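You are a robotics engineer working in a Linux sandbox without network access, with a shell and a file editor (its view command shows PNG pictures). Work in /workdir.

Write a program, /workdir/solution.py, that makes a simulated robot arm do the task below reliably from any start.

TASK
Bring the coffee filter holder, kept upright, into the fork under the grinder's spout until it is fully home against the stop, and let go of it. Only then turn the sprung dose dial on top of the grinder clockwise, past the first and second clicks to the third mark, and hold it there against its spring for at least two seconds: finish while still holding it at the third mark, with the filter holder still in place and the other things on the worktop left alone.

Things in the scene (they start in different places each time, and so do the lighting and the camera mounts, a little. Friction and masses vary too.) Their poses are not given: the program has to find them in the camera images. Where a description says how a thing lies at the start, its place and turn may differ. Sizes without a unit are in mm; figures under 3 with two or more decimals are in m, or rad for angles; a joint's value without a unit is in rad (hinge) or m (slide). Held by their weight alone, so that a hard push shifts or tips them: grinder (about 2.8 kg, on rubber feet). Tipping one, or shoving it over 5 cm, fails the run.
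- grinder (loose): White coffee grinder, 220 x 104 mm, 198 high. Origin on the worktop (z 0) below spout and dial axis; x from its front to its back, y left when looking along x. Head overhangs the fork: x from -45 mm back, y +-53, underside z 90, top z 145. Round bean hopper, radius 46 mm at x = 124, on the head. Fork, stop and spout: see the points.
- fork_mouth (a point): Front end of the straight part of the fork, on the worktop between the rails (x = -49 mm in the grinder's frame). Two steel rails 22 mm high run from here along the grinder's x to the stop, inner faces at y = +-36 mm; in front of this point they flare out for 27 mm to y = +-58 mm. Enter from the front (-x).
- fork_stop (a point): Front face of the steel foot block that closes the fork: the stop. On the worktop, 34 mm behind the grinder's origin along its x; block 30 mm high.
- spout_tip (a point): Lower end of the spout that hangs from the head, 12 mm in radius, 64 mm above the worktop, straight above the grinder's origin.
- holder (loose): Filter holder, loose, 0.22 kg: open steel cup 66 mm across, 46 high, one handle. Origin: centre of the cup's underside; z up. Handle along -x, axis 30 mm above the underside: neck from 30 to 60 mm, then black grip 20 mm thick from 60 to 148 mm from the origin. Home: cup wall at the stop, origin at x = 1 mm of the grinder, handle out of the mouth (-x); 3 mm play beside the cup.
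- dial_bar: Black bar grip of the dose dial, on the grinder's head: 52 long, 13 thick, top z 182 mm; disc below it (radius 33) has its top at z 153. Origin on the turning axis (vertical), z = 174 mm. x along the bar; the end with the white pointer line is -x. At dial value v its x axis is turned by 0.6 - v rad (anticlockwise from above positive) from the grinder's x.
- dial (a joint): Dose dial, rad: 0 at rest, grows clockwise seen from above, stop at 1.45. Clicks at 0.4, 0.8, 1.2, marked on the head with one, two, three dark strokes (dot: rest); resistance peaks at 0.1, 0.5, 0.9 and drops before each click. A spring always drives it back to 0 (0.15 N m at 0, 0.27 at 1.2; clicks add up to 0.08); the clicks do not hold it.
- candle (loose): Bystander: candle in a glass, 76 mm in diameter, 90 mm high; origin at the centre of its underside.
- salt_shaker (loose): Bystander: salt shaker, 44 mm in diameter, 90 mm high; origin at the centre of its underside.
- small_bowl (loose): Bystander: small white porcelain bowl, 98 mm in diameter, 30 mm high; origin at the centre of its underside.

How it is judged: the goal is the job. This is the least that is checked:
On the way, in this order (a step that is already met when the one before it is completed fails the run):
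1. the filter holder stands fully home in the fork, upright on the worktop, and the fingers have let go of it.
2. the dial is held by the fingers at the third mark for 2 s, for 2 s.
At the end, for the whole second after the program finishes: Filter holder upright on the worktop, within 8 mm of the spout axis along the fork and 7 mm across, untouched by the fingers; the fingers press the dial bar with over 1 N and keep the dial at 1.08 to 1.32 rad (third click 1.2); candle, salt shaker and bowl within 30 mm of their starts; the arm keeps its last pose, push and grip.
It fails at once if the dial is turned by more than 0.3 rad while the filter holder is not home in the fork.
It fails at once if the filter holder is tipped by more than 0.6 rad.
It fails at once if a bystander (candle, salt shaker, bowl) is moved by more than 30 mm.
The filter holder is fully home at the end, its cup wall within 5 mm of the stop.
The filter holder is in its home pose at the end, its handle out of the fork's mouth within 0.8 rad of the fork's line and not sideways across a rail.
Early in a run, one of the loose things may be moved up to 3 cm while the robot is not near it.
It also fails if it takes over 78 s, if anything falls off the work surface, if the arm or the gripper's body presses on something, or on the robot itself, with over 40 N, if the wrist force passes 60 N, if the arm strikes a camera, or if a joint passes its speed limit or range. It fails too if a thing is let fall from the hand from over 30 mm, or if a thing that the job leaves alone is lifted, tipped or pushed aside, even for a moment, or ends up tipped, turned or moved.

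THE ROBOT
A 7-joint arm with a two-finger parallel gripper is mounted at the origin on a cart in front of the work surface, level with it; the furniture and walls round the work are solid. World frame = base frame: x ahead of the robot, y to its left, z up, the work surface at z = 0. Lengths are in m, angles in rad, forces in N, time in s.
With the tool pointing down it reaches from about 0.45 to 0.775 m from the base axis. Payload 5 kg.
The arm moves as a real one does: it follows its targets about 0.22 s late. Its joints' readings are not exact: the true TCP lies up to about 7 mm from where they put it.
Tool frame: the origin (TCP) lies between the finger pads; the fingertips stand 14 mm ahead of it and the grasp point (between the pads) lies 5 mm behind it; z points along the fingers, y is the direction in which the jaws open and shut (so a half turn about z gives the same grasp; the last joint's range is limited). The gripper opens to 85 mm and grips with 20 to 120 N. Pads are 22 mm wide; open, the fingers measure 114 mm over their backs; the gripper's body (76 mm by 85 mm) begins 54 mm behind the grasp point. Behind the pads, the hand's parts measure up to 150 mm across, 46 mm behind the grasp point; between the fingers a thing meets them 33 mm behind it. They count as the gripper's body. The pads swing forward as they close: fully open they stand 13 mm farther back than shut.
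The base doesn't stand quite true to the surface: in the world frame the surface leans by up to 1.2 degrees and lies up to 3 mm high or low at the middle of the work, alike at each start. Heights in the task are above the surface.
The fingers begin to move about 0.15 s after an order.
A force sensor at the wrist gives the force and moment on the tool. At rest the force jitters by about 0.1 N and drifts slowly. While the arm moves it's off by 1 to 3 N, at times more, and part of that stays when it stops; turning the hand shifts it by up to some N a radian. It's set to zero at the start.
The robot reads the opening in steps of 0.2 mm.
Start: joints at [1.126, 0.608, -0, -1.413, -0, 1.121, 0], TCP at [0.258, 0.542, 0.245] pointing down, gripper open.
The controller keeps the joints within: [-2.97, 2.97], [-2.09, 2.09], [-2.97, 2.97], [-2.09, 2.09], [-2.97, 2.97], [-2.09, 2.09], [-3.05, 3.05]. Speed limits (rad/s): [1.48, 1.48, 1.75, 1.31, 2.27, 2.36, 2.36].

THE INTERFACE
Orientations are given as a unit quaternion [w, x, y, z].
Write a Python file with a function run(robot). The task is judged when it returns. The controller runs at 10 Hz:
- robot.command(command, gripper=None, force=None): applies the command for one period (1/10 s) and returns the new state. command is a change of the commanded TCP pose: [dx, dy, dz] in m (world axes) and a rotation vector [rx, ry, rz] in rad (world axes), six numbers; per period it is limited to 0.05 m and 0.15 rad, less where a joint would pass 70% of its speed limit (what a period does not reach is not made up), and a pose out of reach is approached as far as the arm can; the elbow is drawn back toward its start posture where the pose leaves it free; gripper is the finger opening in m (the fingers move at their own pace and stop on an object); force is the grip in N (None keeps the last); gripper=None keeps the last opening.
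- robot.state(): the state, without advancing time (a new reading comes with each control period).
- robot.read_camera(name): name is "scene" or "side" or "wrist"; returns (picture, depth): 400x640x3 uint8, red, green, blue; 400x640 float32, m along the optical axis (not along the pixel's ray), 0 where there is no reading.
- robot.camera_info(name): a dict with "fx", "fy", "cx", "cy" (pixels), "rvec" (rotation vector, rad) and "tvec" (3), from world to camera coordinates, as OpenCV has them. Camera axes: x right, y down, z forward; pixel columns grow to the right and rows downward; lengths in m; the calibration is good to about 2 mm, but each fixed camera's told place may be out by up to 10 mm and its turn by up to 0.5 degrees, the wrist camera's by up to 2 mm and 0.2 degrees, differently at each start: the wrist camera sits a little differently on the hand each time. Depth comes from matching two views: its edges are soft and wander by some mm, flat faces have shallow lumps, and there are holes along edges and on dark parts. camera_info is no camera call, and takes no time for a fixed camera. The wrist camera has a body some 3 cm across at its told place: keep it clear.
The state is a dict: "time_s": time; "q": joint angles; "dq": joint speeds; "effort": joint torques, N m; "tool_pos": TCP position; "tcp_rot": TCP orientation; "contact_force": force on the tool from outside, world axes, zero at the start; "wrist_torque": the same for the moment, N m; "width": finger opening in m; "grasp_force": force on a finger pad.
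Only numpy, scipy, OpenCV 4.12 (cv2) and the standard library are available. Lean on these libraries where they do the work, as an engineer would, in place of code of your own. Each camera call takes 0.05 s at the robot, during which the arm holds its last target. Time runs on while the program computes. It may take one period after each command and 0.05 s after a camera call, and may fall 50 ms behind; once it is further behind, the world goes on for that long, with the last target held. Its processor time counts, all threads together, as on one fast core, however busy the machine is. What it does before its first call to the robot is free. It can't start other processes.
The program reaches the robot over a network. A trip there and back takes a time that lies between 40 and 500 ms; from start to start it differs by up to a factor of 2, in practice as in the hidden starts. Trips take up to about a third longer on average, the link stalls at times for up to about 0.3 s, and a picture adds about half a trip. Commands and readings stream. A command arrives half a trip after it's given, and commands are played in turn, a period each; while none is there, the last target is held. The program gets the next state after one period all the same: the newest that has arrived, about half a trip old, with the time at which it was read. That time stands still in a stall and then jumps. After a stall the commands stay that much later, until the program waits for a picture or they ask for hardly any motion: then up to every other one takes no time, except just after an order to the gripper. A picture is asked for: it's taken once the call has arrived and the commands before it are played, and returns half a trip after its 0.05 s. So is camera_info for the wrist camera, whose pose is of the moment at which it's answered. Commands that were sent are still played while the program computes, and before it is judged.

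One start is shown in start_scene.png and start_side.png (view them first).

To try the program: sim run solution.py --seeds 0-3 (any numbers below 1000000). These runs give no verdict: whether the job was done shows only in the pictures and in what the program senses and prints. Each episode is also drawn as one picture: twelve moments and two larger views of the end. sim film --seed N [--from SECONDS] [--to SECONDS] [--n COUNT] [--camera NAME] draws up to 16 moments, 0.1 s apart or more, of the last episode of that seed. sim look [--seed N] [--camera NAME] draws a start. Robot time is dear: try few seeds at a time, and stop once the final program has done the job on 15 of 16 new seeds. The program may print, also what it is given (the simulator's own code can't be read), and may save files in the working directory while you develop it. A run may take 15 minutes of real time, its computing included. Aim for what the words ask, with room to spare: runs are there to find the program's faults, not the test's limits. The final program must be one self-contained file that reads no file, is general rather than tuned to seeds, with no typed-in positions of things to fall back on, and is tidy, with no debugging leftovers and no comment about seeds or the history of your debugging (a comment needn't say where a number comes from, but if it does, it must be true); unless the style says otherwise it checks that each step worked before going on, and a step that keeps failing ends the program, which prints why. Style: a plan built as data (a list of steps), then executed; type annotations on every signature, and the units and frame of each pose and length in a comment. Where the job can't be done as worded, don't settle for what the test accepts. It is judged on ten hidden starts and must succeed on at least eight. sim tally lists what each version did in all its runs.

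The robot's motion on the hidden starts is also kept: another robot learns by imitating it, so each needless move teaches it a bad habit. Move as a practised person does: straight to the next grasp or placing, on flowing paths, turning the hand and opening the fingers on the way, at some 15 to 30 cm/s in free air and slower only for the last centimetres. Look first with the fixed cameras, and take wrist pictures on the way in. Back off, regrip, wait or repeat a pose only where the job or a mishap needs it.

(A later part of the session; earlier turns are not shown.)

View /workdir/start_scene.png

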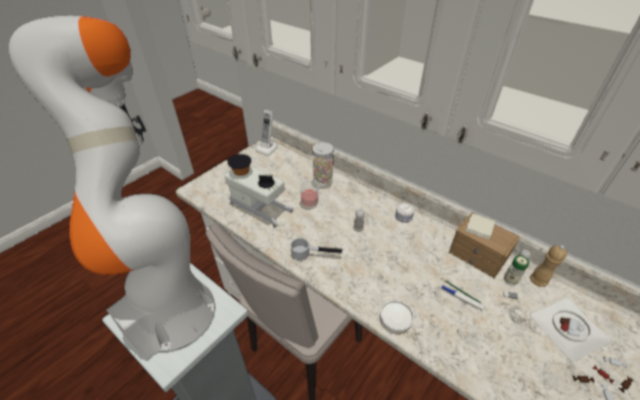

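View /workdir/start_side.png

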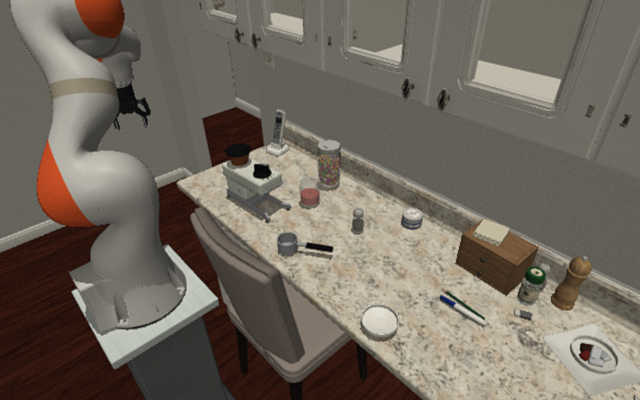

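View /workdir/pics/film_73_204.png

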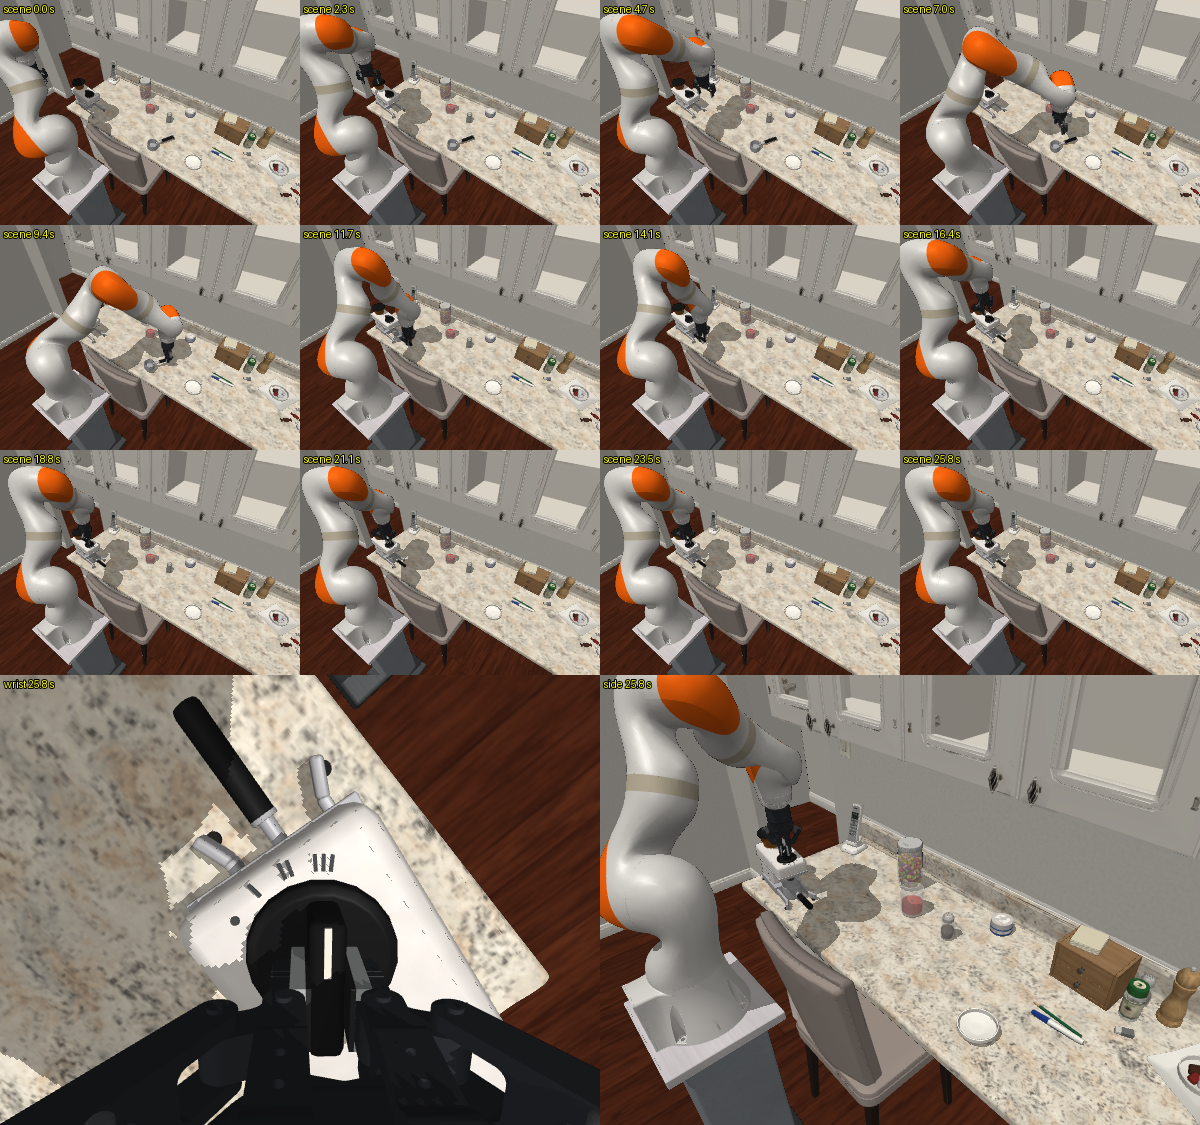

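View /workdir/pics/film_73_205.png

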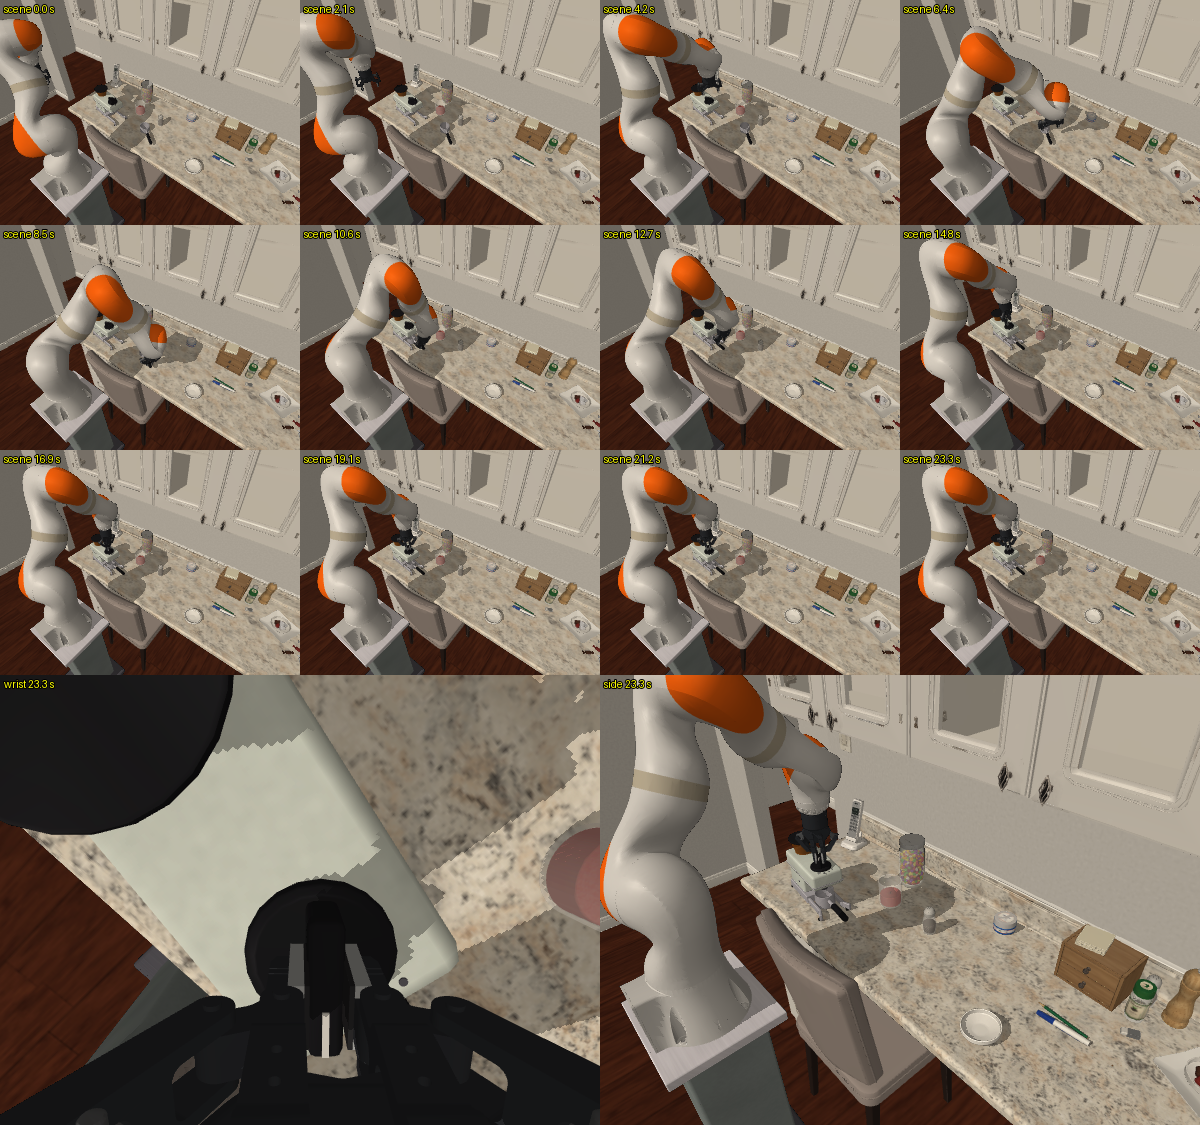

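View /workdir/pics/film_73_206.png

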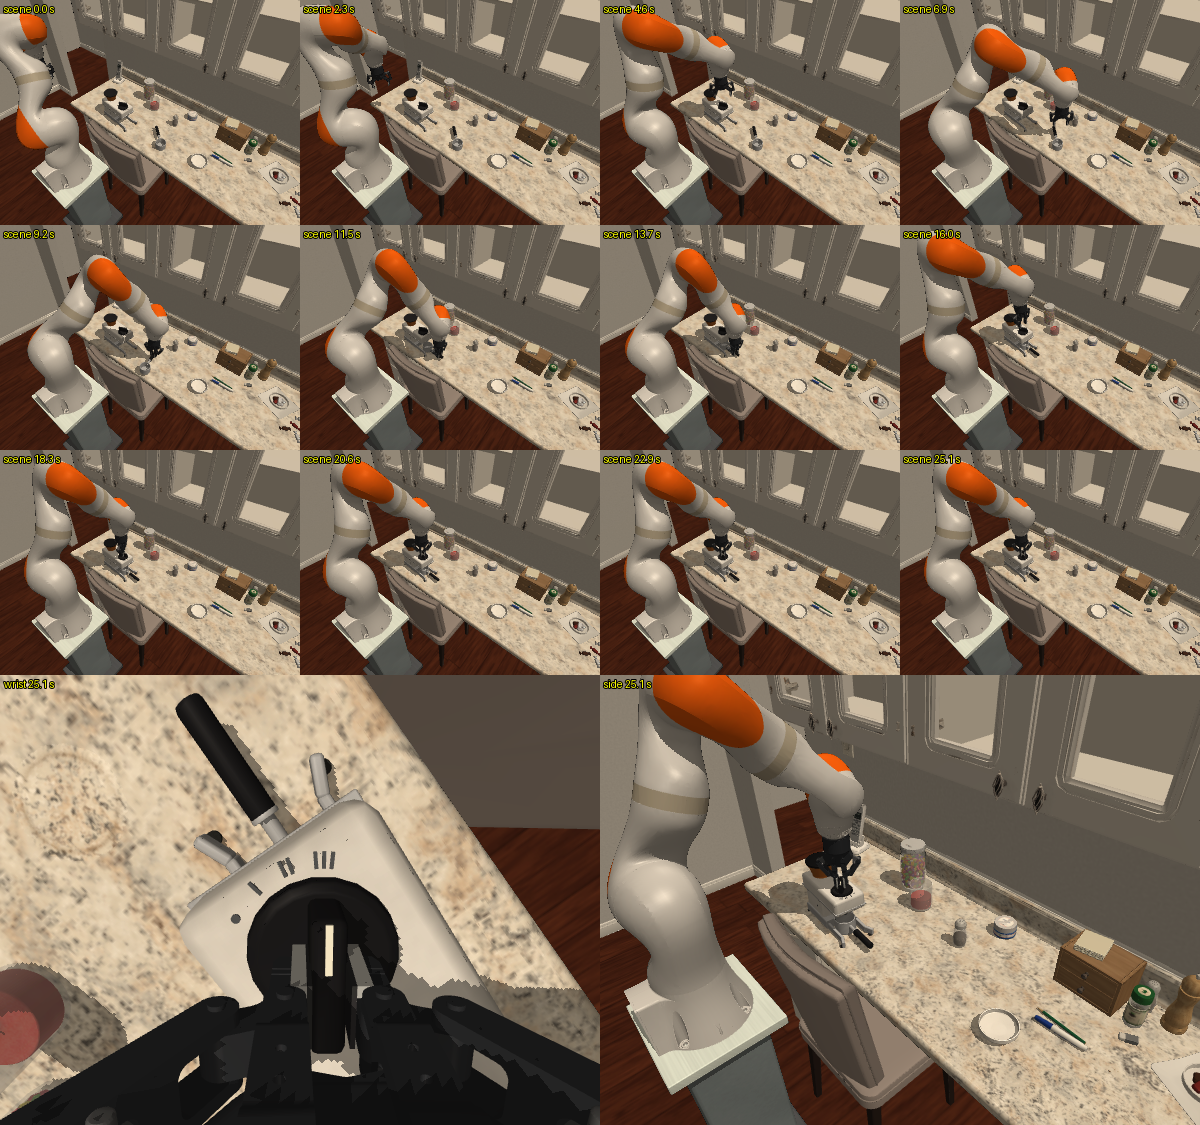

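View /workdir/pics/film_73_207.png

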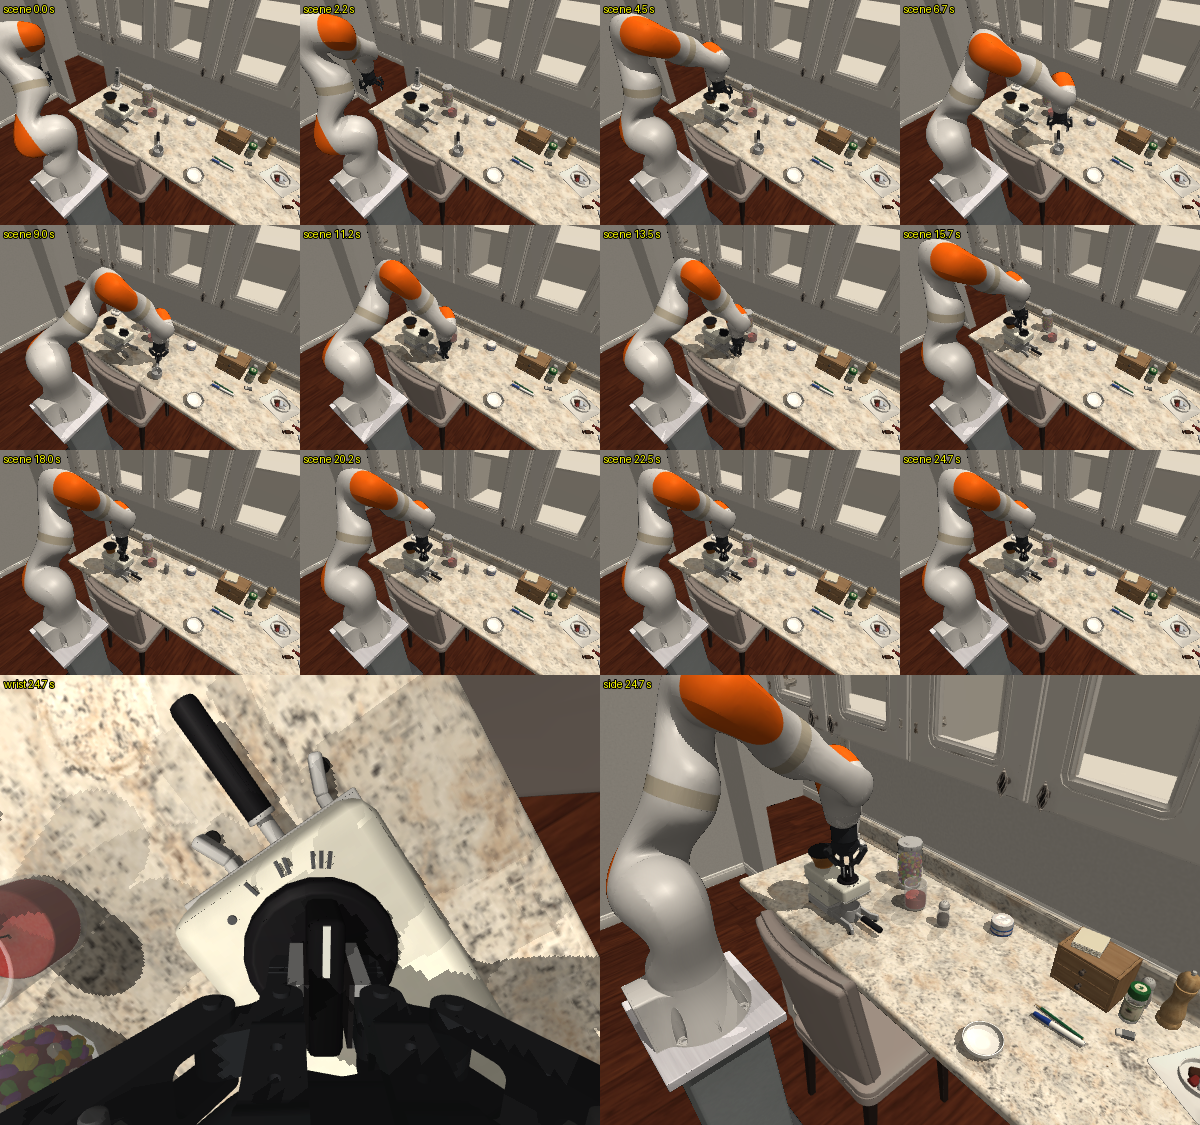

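```bash
cd /workdir && sim run solution.py --seeds 208-211
```

```text
seed 208: ran (26.54 s, 0.73 s of it while the program computed)
  peaks (forces smoothed over 0.04 s; joint_speed as a share of its limit): {'wrist_N': 18.47, 'joint_speed': 0.5}
  printed:
    The filter holder is home and the dial is held at the third mark.
seed 209: ran (25.58 s, 0.79 s of it while the program computed)
  peaks (forces smoothed over 0.04 s; joint_speed as a share of its limit): {'wrist_N': 14.28, 'joint_speed': 0.49}
  printed:
    The filter holder is home and the dial is held at the third mark.
seed 210: ran (24.95 s, 0.8 s of it while the program computed)
  peaks (forces smoothed over 0.04 s; joint_speed as a share of its limit): {'wrist_N': 15.0, 'joint_speed': 0.5}
  printed:
    The filter holder is home and the dial is held at the third mark.
seed 211: ran (26.0 s, 0.74 s of it while the program computed)
  peaks (forces smoothed over 0.04 s; joint_speed as a share of its limit): {'wrist_N': 13.8, 'joint_speed': 0.41}
  printed:
    The filter holder is home and the dial is held at the third mark.
seed 208 drawn, picture: /workdir/pics/film_77_208.png
seed 209 drawn, picture: /workdir/pics/film_77_209.png
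seed 210 drawn, picture: /workdir/pics/film_77_210.png
seed 211 drawn, picture: /workdir/pics/film_77_211.png
4 run
```

View /workdir/pics/film_77_208.png

View /workdir/pics/film_77_209.png

View /workdir/pics/film_77_210.png

View /workdir/pics/film_77_211.png

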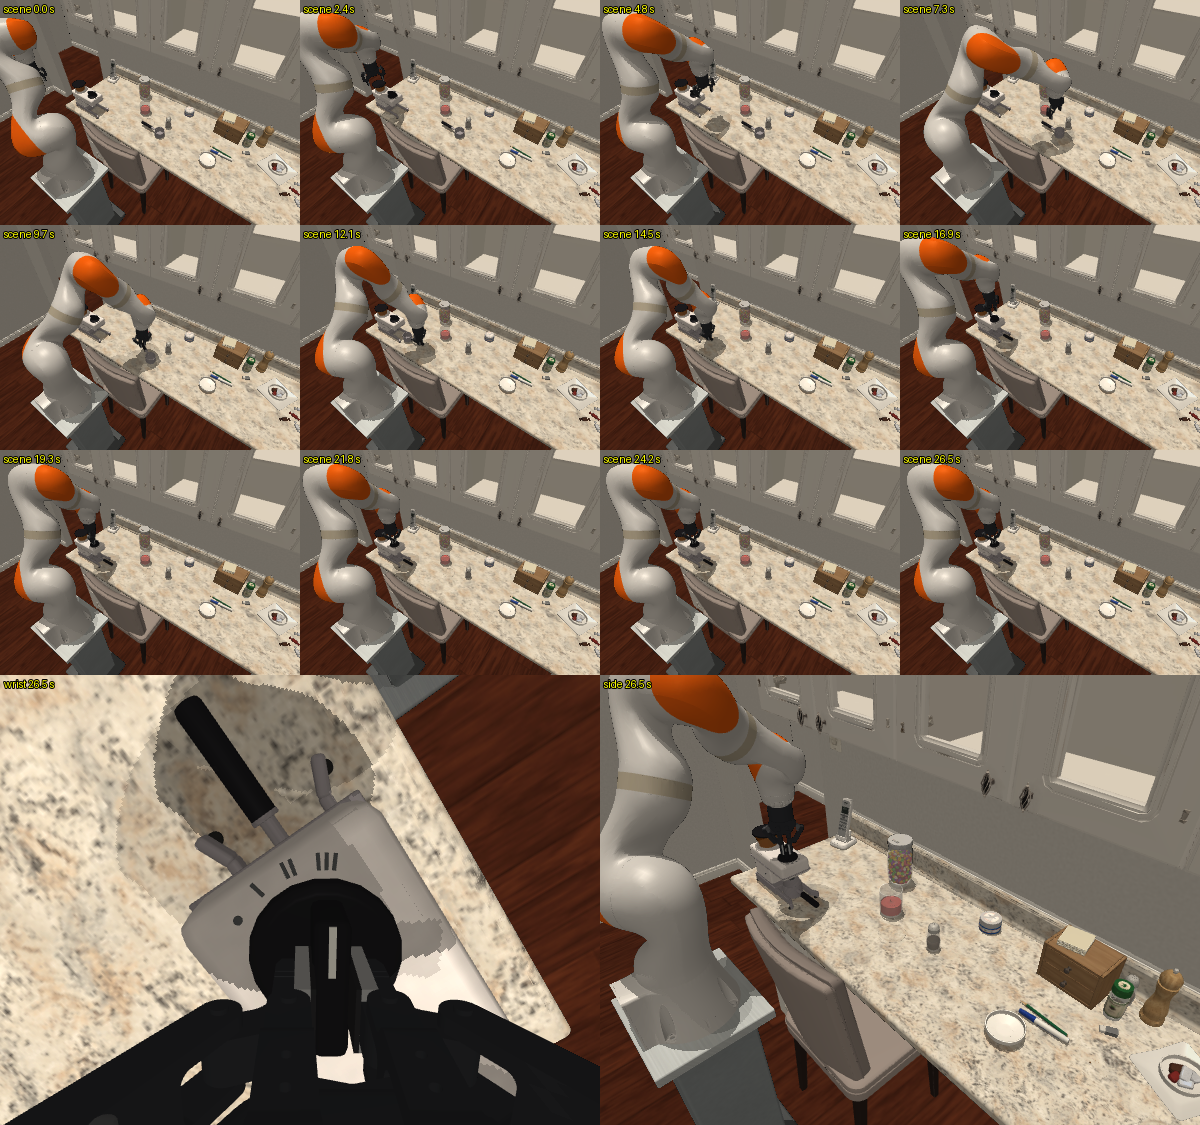

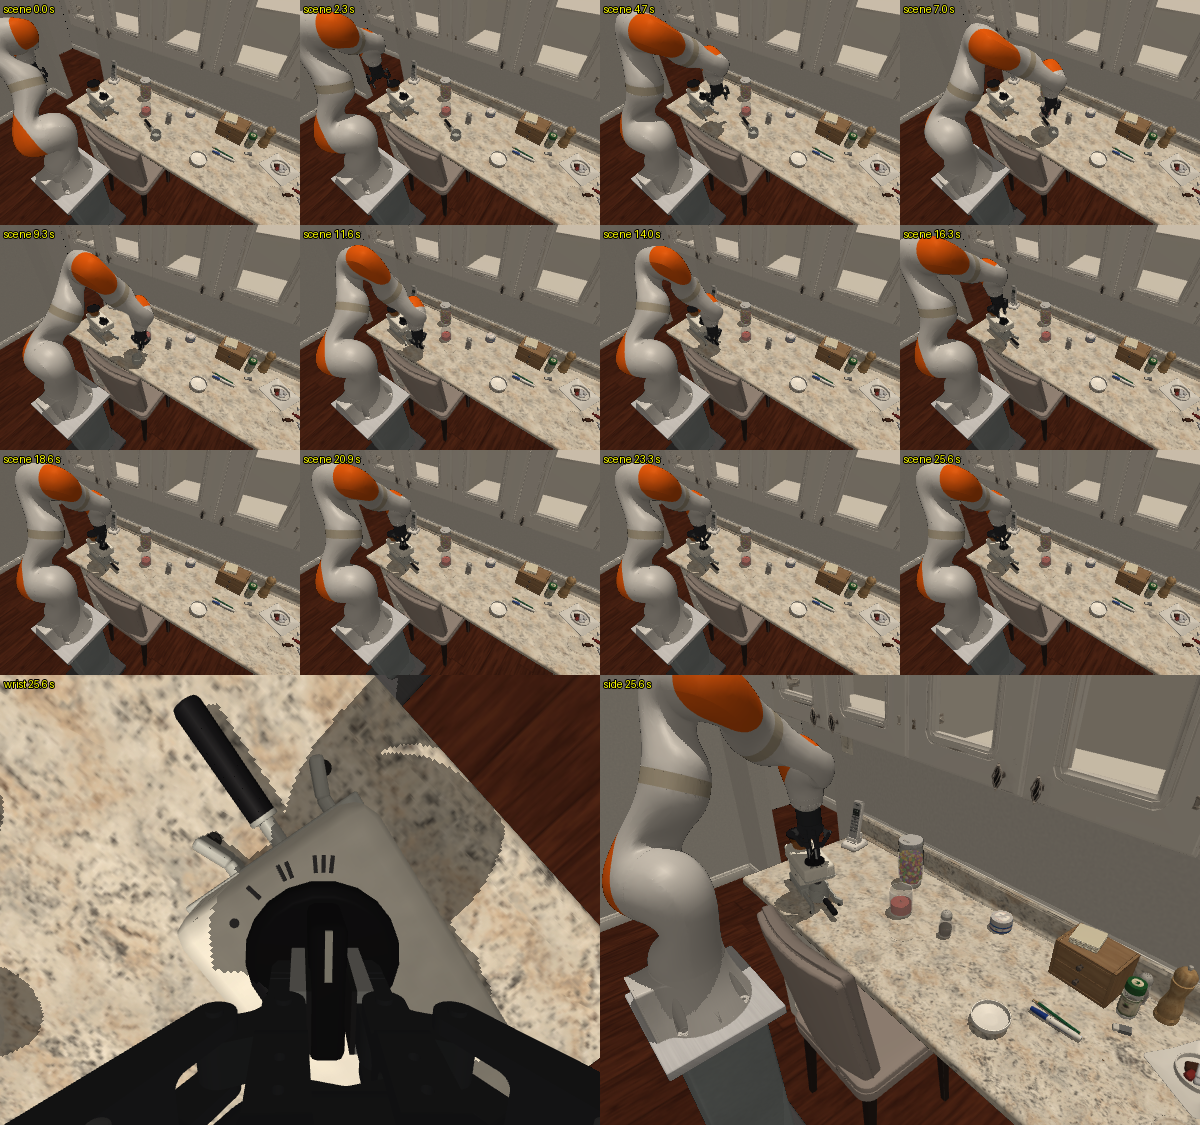

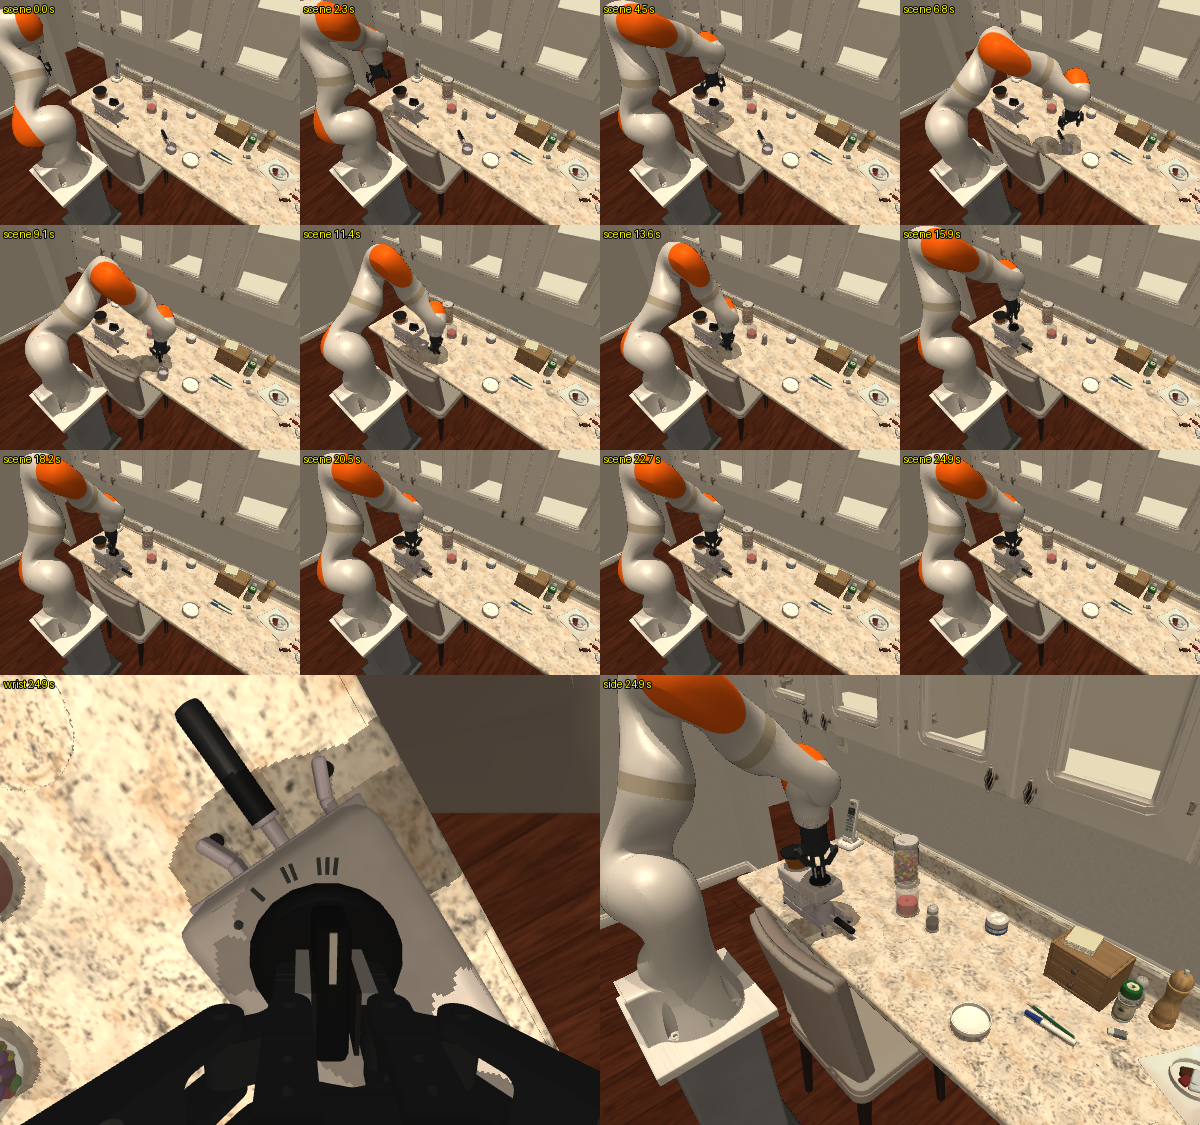

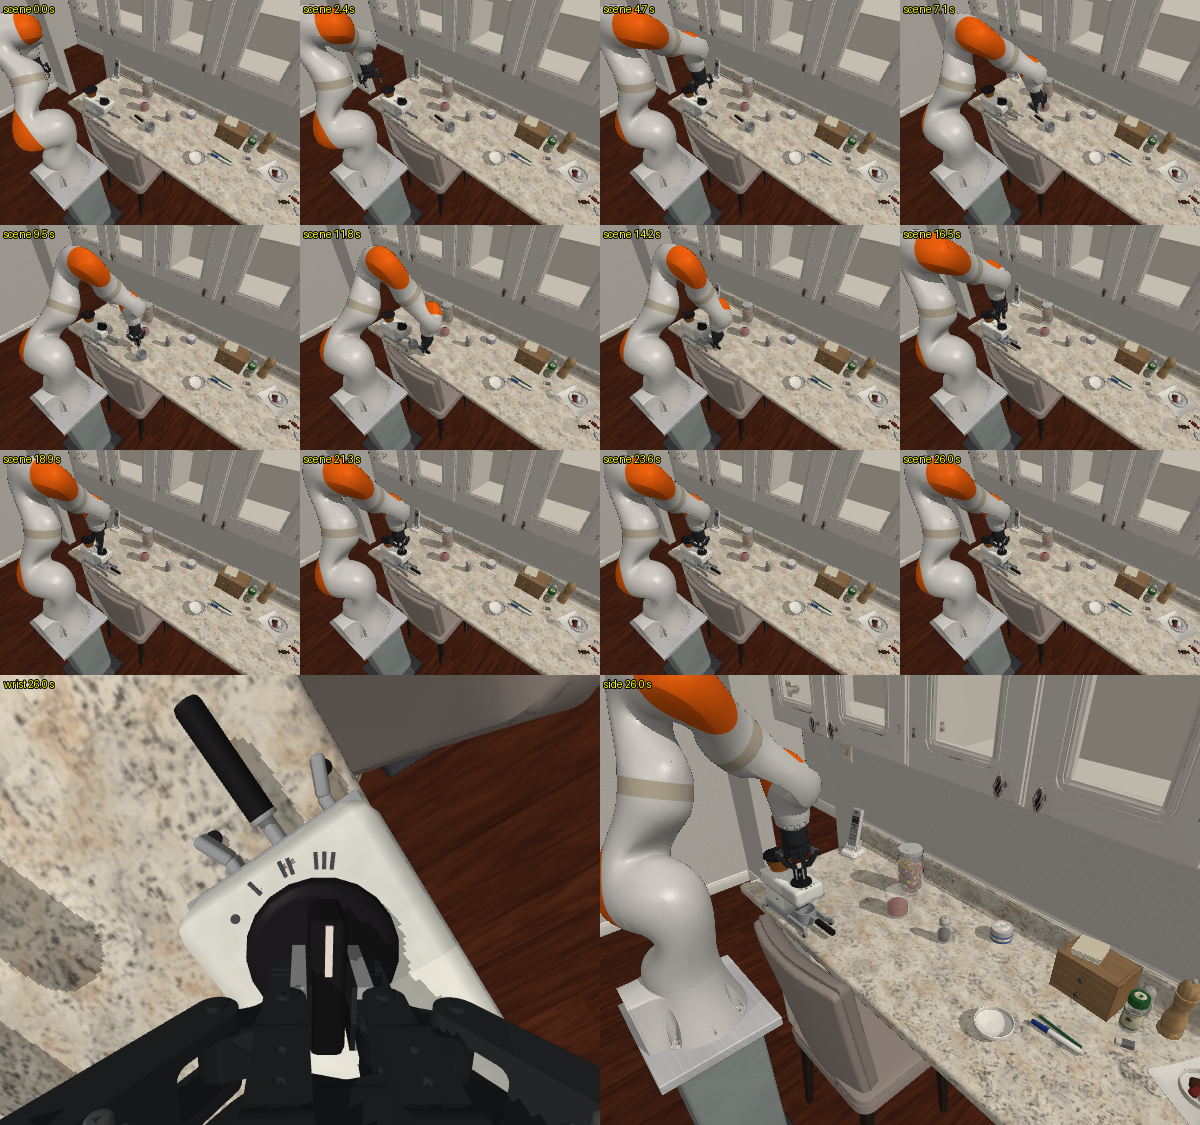

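```bash
cd /workdir && sim run solution.py --seeds 212-215
```

```text
seed 212: ran (23.82 s, 0.74 s of it while the program computed)
  peaks (forces smoothed over 0.04 s; joint_speed as a share of its limit): {'wrist_N': 12.21, 'joint_speed': 0.46}
  printed:
    The filter holder is home and the dial is held at the third mark.
seed 213: stopped at 11.47 s: the force at the wrist passed 60 N (11.47 s, 0.68 s of it while the program computed)
  peaks (forces smoothed over 0.04 s; joint_speed as a share of its limit): {'wrist_N': 60.23, 'joint_speed': 0.5}
seed 214: ran (25.17 s, 0.79 s of it while the program computed)
  peaks (forces smoothed over 0.04 s; joint_speed as a share of its limit): {'wrist_N': 11.53, 'joint_speed': 0.49}
  printed:
    The filter holder is home and the dial is held at the third mark.
seed 215: ran (28.97 s, 0.89 s of it while the program computed)
  peaks (forces smoothed over 0.04 s; joint_speed as a share of its limit): {'wrist_N': 16.1, 'joint_speed': 0.44}
  printed:
    The filter holder is home and the dial is held at the third mark.
seed 212 drawn, picture: /workdir/pics/film_81_212.png
seed 213 drawn, picture: /workdir/pics/film_81_213.png
seed 214 drawn, picture: /workdir/pics/film_81_214.png
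seed 215 drawn, picture: /workdir/pics/film_81_215.png
4 run
```

View /workdir/pics/film_81_213.png

View /workdir/pics/film_81_212.png

View /workdir/pics/film_81_214.png

View /workdir/pics/film_81_215.png

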